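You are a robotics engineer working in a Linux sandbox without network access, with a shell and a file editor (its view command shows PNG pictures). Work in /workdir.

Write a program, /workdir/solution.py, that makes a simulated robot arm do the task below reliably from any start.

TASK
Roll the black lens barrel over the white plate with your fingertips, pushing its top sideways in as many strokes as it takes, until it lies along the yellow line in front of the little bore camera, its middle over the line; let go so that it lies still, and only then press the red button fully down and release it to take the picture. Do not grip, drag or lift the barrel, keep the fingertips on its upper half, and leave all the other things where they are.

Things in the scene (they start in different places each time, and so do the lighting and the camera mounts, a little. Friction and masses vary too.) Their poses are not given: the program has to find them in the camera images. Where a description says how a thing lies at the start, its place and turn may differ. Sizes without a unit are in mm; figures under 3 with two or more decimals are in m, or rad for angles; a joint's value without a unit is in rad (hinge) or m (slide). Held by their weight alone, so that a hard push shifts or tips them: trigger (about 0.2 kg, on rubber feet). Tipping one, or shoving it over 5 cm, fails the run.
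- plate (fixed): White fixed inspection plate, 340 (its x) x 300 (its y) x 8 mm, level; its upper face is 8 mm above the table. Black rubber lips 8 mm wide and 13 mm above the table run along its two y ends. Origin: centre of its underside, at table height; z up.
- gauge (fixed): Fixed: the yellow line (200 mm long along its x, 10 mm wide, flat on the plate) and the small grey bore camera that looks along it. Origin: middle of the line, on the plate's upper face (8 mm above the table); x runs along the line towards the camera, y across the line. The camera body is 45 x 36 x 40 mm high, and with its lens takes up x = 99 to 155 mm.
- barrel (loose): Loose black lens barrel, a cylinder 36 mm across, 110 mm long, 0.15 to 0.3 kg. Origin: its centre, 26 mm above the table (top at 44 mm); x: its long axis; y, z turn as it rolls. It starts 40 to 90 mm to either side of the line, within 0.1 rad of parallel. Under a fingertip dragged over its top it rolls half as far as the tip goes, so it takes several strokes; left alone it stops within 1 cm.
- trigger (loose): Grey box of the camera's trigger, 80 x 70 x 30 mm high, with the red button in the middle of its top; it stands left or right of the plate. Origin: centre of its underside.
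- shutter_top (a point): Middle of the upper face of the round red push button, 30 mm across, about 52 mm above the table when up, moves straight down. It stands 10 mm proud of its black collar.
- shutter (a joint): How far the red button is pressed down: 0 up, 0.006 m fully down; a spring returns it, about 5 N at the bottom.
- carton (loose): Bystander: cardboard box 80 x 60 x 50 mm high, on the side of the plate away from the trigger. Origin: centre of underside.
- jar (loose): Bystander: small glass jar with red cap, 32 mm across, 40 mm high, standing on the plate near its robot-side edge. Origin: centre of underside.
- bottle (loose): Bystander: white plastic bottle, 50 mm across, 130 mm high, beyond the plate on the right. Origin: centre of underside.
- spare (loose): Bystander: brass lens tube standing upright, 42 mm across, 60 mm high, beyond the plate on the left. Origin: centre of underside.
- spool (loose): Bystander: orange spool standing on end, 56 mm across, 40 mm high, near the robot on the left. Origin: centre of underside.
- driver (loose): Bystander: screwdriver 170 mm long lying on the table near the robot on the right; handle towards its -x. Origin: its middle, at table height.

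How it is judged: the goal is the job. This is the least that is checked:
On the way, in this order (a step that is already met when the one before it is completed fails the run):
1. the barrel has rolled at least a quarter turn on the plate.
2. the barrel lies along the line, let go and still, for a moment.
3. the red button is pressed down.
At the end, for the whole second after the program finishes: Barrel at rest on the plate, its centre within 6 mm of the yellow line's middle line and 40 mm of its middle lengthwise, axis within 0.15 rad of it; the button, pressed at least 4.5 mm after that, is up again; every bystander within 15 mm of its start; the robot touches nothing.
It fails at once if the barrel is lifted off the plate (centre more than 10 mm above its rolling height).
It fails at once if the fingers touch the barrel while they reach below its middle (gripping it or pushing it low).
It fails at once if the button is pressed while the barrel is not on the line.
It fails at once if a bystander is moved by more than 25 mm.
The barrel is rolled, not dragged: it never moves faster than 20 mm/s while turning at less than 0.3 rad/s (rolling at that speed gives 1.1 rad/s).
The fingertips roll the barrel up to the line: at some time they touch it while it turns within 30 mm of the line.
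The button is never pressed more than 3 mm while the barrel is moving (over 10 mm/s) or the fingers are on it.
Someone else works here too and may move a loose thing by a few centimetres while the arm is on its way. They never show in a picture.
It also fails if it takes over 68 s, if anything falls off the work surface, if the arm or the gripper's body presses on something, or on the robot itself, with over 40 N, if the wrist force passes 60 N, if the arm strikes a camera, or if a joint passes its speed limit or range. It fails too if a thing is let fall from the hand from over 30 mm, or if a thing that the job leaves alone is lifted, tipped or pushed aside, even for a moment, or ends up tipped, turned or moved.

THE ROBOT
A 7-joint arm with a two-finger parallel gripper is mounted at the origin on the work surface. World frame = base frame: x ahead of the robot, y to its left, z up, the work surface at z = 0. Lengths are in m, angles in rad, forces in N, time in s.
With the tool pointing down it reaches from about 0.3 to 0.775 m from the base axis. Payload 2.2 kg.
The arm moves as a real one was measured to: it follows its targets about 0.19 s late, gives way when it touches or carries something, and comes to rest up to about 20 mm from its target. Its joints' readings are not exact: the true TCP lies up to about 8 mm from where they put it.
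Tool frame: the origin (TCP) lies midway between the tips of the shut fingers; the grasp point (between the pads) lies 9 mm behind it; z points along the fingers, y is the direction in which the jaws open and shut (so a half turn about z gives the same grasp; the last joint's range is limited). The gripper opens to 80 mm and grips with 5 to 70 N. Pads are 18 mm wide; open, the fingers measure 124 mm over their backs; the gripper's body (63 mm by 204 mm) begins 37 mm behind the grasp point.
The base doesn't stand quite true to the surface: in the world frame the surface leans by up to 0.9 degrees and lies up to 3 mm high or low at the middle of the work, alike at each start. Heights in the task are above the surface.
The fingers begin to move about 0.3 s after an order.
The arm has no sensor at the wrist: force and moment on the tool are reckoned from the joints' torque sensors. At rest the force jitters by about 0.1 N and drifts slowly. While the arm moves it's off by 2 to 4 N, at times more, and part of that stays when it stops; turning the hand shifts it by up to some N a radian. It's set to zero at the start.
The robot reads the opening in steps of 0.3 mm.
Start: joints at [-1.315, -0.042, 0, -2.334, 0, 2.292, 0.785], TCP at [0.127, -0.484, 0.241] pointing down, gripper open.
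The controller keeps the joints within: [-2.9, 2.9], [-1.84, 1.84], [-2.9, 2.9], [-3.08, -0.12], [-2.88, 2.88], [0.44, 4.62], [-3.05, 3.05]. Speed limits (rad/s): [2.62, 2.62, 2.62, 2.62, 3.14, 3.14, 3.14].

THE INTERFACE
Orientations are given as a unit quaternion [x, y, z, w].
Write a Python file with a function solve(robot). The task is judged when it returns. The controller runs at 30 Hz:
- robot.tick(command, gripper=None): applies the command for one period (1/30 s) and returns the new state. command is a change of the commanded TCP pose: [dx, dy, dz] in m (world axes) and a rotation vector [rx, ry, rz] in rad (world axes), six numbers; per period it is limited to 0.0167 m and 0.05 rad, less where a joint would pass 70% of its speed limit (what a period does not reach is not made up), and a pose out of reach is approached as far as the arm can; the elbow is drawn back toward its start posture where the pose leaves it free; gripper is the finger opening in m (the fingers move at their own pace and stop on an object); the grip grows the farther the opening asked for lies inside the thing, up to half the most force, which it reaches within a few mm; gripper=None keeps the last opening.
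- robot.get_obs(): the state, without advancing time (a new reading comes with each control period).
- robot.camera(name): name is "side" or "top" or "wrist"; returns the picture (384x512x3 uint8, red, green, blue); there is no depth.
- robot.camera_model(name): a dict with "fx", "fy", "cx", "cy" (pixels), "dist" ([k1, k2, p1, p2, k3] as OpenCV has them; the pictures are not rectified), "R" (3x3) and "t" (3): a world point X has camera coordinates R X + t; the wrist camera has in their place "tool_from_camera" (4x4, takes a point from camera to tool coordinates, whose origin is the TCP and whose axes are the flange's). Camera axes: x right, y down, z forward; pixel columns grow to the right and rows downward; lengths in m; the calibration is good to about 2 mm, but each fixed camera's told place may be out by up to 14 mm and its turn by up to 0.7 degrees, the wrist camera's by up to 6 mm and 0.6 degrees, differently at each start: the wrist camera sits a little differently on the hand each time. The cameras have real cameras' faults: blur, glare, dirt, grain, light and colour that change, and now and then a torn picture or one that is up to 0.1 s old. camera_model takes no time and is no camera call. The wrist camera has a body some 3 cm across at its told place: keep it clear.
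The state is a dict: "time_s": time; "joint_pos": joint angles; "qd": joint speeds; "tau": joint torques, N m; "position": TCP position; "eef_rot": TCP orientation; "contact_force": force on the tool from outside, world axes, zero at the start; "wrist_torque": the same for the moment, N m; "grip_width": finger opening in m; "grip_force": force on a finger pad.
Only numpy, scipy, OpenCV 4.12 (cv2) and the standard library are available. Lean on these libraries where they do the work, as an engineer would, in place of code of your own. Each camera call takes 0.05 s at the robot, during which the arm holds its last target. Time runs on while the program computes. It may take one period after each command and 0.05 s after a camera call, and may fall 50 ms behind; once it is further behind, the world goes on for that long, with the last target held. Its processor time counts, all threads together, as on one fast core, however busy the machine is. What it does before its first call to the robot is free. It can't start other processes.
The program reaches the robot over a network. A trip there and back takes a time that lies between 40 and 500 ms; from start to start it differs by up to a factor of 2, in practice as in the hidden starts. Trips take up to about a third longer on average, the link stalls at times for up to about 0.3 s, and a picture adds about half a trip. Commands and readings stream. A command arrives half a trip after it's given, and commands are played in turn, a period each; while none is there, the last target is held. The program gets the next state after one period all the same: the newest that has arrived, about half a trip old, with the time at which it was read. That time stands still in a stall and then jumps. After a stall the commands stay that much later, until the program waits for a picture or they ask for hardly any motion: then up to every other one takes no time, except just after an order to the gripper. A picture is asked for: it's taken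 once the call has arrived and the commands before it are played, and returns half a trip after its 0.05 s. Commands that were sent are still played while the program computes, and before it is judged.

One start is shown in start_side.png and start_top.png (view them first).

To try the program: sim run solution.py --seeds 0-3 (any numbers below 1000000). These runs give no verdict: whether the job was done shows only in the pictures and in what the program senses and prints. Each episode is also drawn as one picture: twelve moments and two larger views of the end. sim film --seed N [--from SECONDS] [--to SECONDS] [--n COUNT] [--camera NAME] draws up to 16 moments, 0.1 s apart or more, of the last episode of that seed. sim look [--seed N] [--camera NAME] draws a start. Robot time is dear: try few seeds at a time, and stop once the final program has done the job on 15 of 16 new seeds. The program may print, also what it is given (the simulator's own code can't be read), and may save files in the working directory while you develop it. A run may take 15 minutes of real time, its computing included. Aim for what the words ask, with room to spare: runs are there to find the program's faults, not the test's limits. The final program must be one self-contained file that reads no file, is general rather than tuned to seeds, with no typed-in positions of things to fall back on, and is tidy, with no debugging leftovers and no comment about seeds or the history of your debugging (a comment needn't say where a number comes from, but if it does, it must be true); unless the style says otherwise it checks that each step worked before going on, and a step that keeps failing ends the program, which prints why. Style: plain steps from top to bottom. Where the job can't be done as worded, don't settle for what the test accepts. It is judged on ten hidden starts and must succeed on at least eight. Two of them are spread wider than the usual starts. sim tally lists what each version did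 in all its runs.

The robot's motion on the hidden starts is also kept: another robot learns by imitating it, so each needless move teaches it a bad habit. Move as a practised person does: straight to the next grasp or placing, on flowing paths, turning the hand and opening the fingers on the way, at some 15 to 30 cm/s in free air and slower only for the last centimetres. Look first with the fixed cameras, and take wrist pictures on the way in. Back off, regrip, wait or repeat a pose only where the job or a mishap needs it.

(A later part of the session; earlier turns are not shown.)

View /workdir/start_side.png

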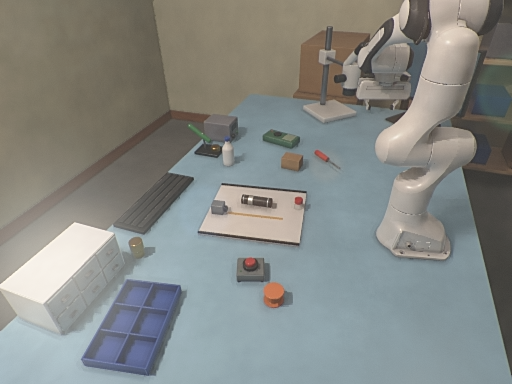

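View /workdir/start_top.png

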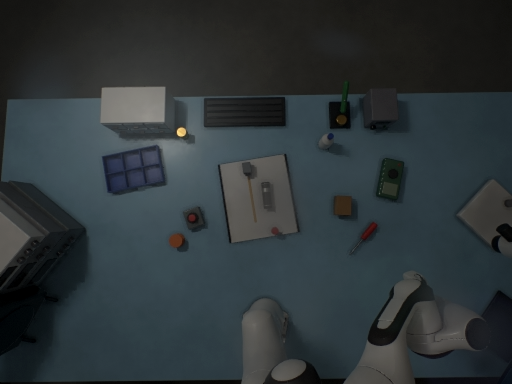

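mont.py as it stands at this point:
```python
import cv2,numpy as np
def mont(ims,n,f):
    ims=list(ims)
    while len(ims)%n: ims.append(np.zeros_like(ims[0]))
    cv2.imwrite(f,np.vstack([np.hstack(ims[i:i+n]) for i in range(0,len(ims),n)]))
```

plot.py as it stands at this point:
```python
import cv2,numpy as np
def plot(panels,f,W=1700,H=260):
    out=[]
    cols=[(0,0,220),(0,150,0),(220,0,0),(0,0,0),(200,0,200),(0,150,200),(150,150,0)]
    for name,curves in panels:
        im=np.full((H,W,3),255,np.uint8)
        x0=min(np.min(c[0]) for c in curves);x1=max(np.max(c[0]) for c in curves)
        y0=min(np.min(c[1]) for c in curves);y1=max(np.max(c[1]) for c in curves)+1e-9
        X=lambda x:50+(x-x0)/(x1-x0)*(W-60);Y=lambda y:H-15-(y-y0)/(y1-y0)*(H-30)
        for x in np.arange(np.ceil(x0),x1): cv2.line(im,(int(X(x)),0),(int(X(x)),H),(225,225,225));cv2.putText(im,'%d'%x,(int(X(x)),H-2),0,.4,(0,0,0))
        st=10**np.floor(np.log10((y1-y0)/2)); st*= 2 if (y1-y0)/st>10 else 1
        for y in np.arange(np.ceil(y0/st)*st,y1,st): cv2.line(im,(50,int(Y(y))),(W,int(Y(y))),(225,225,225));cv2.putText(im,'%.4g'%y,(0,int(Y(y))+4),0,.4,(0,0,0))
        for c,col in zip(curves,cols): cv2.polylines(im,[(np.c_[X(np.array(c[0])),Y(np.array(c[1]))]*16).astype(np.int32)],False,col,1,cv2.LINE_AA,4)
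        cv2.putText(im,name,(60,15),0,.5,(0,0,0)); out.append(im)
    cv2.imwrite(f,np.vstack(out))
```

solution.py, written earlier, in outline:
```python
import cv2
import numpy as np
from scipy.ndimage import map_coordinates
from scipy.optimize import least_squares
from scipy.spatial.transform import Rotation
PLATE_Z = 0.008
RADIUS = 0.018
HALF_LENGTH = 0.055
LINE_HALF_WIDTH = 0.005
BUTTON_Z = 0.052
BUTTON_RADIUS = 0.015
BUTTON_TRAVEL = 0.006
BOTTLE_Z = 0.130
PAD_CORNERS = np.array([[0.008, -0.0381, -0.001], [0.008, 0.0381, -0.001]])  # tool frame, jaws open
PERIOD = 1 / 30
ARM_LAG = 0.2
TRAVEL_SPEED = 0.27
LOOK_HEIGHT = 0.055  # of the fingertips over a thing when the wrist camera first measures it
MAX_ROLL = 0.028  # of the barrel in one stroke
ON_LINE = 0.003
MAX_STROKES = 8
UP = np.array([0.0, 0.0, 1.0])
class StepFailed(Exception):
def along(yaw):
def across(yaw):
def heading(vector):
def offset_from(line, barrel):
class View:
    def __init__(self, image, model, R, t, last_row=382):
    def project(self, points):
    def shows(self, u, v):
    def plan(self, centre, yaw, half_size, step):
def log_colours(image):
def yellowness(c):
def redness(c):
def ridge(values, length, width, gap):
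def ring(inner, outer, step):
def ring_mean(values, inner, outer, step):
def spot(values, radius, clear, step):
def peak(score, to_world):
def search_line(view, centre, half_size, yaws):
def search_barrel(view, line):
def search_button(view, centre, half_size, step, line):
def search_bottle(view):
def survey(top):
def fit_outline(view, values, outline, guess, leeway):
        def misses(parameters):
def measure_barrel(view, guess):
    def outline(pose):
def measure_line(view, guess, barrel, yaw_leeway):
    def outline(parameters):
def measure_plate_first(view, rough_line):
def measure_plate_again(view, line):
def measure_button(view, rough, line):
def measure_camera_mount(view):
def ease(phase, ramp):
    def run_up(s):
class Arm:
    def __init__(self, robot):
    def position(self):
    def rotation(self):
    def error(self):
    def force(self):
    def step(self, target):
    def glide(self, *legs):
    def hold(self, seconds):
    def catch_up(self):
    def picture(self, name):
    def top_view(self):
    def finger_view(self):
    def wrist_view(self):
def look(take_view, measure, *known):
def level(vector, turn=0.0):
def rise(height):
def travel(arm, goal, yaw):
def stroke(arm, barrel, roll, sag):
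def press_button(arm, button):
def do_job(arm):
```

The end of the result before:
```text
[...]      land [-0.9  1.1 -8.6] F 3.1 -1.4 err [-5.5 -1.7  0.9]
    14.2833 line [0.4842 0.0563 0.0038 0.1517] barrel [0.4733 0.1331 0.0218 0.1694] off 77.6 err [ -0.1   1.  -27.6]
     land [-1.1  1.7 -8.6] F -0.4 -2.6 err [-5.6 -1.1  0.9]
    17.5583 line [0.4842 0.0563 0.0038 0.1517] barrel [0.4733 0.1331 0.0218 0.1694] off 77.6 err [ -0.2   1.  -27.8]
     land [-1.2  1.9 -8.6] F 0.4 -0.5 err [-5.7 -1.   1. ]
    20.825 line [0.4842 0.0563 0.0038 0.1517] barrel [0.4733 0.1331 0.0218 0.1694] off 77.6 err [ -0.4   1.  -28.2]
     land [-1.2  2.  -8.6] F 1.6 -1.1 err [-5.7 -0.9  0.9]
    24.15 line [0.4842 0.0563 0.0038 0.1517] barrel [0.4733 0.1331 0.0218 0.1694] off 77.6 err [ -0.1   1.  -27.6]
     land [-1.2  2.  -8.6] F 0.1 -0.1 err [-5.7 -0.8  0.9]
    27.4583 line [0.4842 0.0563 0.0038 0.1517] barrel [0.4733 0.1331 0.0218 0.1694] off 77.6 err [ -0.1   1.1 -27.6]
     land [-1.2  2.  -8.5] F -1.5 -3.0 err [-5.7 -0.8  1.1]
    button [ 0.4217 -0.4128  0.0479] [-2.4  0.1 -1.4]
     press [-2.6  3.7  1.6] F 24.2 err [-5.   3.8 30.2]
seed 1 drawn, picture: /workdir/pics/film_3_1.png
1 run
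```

```bash
cd /workdir; cat > rep.py <<'E'
import sys,pickle,time,solution as S
from solution import *; from mont import *; from plot import plot
np.set_printoptions(suppress=True,linewidth=200)
of=S.fit_outline;cur=[None]
def fo(view,values,outline,*a,**k):
    f,n=of(view,values,outline,*a,**k)
    for p in view.project(outline(f)[0]):
        if abs(p).max()<1000: cv2.circle(cur[0],tuple(p.round().astype(int)),1,(0,0,255),-1)
    print('  n',n,end='');return f,n
S.fit_outline=fo
ims=[]
for s in sys.argv[1:]:
    o,log,pics,calls=pickle.load(open(f'd/r_{s}.pkl','rb'))
    for name,d,k in calls[2:]:
        V=View.__new__(View);V.__dict__=dict(d);V.image=V.image.astype(np.float32);cur[0]=d['image'][...,::-1].copy();t=time.time()
        try: r=getattr(S,name)(V,*k); print(' ',s,name,(np.array(r)*1e3).round(1).ravel(),'%.2f'%(time.time()-t))
        except StepFailed as e: print(s,name,'FAILED',e)
        cv2.putText(cur[0],s,(5,20),0,.6,(0,255,0));ims.append(cur[0])
mont(ims,4 if len(ims)>3 else len(ims),'m.png')
P=(np.array([l[0][:3] for l in log])+o['position'])*1e3;Q=np.array([l[1]['position'] for l in log])*1e3;F=np.array([l[1]['contact_force'] for l in log]);t=np.arange(len(P))/30
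w=[p[3] for p in pics if p[0]=='wrist'];a,b=w[1],max(w[-2],w[1]+150)+5
plot([('xyz'[i],[(t[a:b],P[a:b,i]),(t[a:b],Q[a:b,i])]) for i in range(3)]+[('F',[(t[a:b],F[a:b,i]) for i in range(3)])]+[('btn',[(t[w[-1]:],X[w[-1]:,2]) for X in(P,Q,F)])],'m2.png')
E
python3 rep.py 1; python3 -c "
import cv2;i=cv2.imread('m.png');cv2.imwrite('m.png',cv2.resize(cv2.convertScaleAbs(i,alpha=1.8),None,fx=1.9,fy=1.9))"
cat > t5.py <<'E'
from solution import *;import pickle
M,log,pics=pickle.load(open('d/p1.pkl','rb'));T=M['wrist']['tool_from_camera'].copy();T[:3,3]=[.0843,.007,-.0905]
for im,o,_ in pics[1:4]+pics[7:]:
    Rr=Rotation.from_quat(o['eef_rot']).as_matrix();R=(Rr@T[:3,:3]).T;V=View(im,M['wrist'],R,-R@(o['position']+Rr@T[:3,3]),298)
    l=np.array([0.4842,0.0563,0.008,0.1517])
    try: print(measure_barrel(V,search_barrel(V,l)).round(4),o['position'][2])
    except StepFailed as e: print(e)
E
python3 t5.py
```

View /workdir/m.png

View /workdir/m2.png

```text
  n 63  n 140  1 measure_plate_first [484.2  56.3   3.8 151.7 473.3 133.1  21.8 169.4] 0.10
  n 28  1 measure_button [ 421.7 -412.8   47.9] 0.03
[0.4833 0.1377 0.018  0.1787] 0.15816892476186528
[0.4862 0.1384 0.023  0.1825] 0.08771749926058653
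[0.4869 0.1376 0.0252 0.1889] 0.0674254523355497
[0.4892 0.108  0.0271 0.244 ] 0.04264157098274397
[0.5007 0.1107 0.0244 0.2257] 0.04263984901929348
[0.4902 0.1104 0.0245 0.2478] 0.0426367669158054
```

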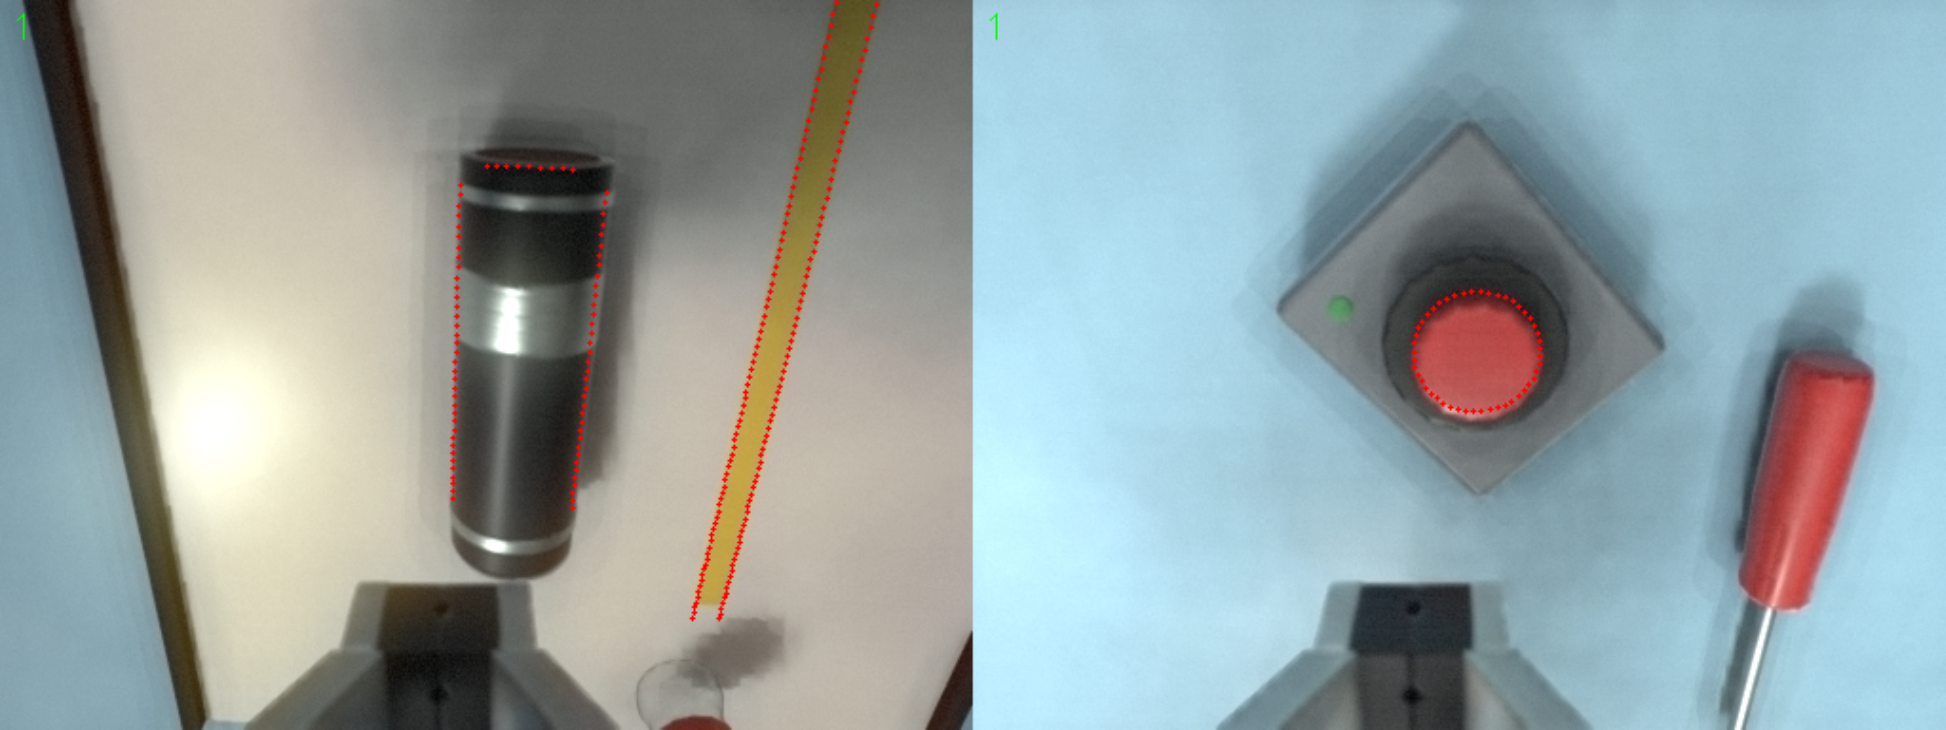

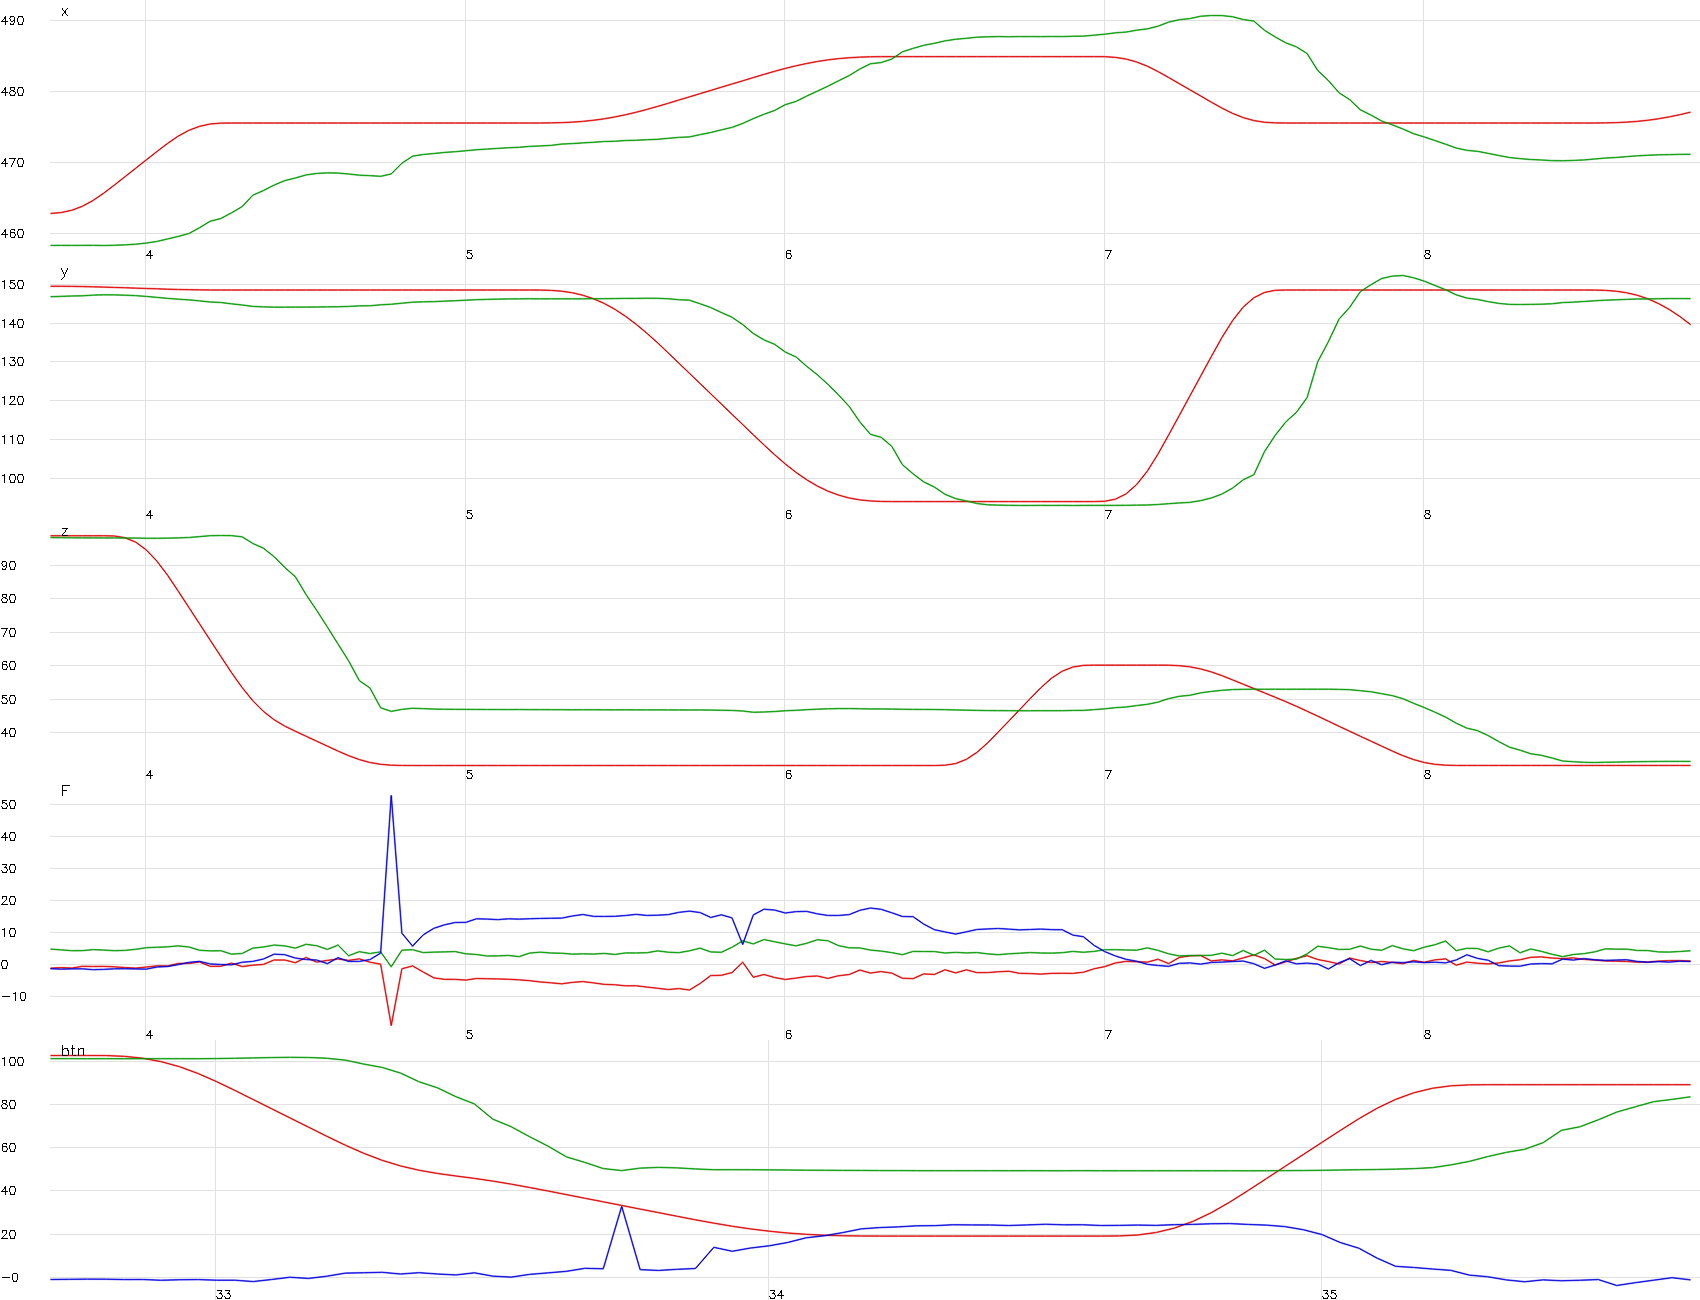

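```bash
cd /workdir; cat > t6.py <<'E'
import numpy as np,pickle
from scipy.optimize import least_squares
from scipy.spatial.transform import Rotation as Ro
np.set_printoptions(suppress=True,precision=2,linewidth=200)
a=[0,0,0,.0825,-.0825,0,.088];d=[.333,0,.316,0,.384,0,.107+.1124];al=np.array([0,-1,1,1,-1,1,1])*np.pi/2
def fk(q):
    T=np.eye(4);Z=[];P=[]
    for i in range(7):
        A=np.eye(4);A[:3,:3]=Ro.from_euler('XZ',[al[i],q[i]]).as_matrix();A[:3,3]=[a[i],-np.sin(al[i])*d[i],np.cos(al[i])*d[i]];T=T@A;Z.append(T[:3,2]);P.append(T[:3,3])
    return T,np.array([np.r_[np.cross(z,T[:3,3]-p),z] for z,p in zip(Z,P)]).T
def C(q,kx):
    J=fk(q)[1];return (J@np.linalg.inv(J.T@np.diag([kx]*3+[15]*3)@J+np.diag([40,30,50,25,35,25,10]))@J.T)[:3,:3]*1e3
o,log,pics,calls=pickle.load(open('d/r_1.pkl','rb'))
for i in(156,int(34.6*30)):
    s=log[i][1];print(fk(s['joint_pos'])[0][:3,3]-s['position'],s['contact_force'],(s['position']-o['position']-log[i][0][:3])*1e3,[C(s['joint_pos'],k)@(s['contact_force']-log[i-35][1]['contact_force']) for k in(400,750)],log[i-35][1]['contact_force'])
for r in(.38,.45,.5,.6,.7,.75):
    f=lambda x:np.array([0,x[0],0,x[1],0,x[0]-x[1],.785])
    x=least_squares(lambda x:fk(f(x))[0][[0,2],3]-[r,.045],[.3,-2]).x
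    print(r,[(C(f(x),k)[:,2],np.diag(C(f(x),k))) for k in(400,750)])
E
python3 t6.py
```

```text
[-0. -0. -0.] [-4.92  3.69 14.4 ] [-3.29 -2.26 16.7 ] [array([-0.78, -1.26, 20.41]), array([-1.88, -1.12, 13.58])] [-0.3   5.5  -0.65]
[-0.  0. -0.] [-6.93  9.41 24.23] [-5.01  3.77 30.22] [array([-2.45,  2.52, 35.74]), array([-3.25,  3.25, 22.67])] [-0.58  3.14  1.36]
0.38 [(array([ 0.47, -0.  ,  1.19]), array([1.77, 1.74, 1.19])), (array([ 0.21, -0.  ,  0.81]), array([1.07, 1.08, 0.81]))]
0.45 [(array([ 0.47, -0.  ,  1.42]), array([1.71, 1.92, 1.42])), (array([ 0.2 , -0.  ,  0.92]), array([1.05, 1.15, 0.92]))]
0.5 [(array([ 0.46, -0.  ,  1.55]), array([1.66, 2.01, 1.55])), (array([ 0.19, -0.  ,  0.98]), array([1.03, 1.18, 0.98]))]
0.6 [(array([ 0.45, -0.  ,  1.76]), array([1.54, 2.12, 1.76])), (array([ 0.18, -0.  ,  1.07]), array([0.98, 1.22, 1.07]))]
0.7 [(array([0.46, 0.  , 1.92]), array([1.34, 2.18, 1.92])), (array([0.19, 0.  , 1.13]), array([0.89, 1.24, 1.13]))]
0.75 [(array([ 0.46, -0.  ,  1.98]), array([1.18, 2.2 , 1.98])), (array([ 0.2 , -0.  ,  1.15]), array([0.81, 1.24, 1.15]))]
```

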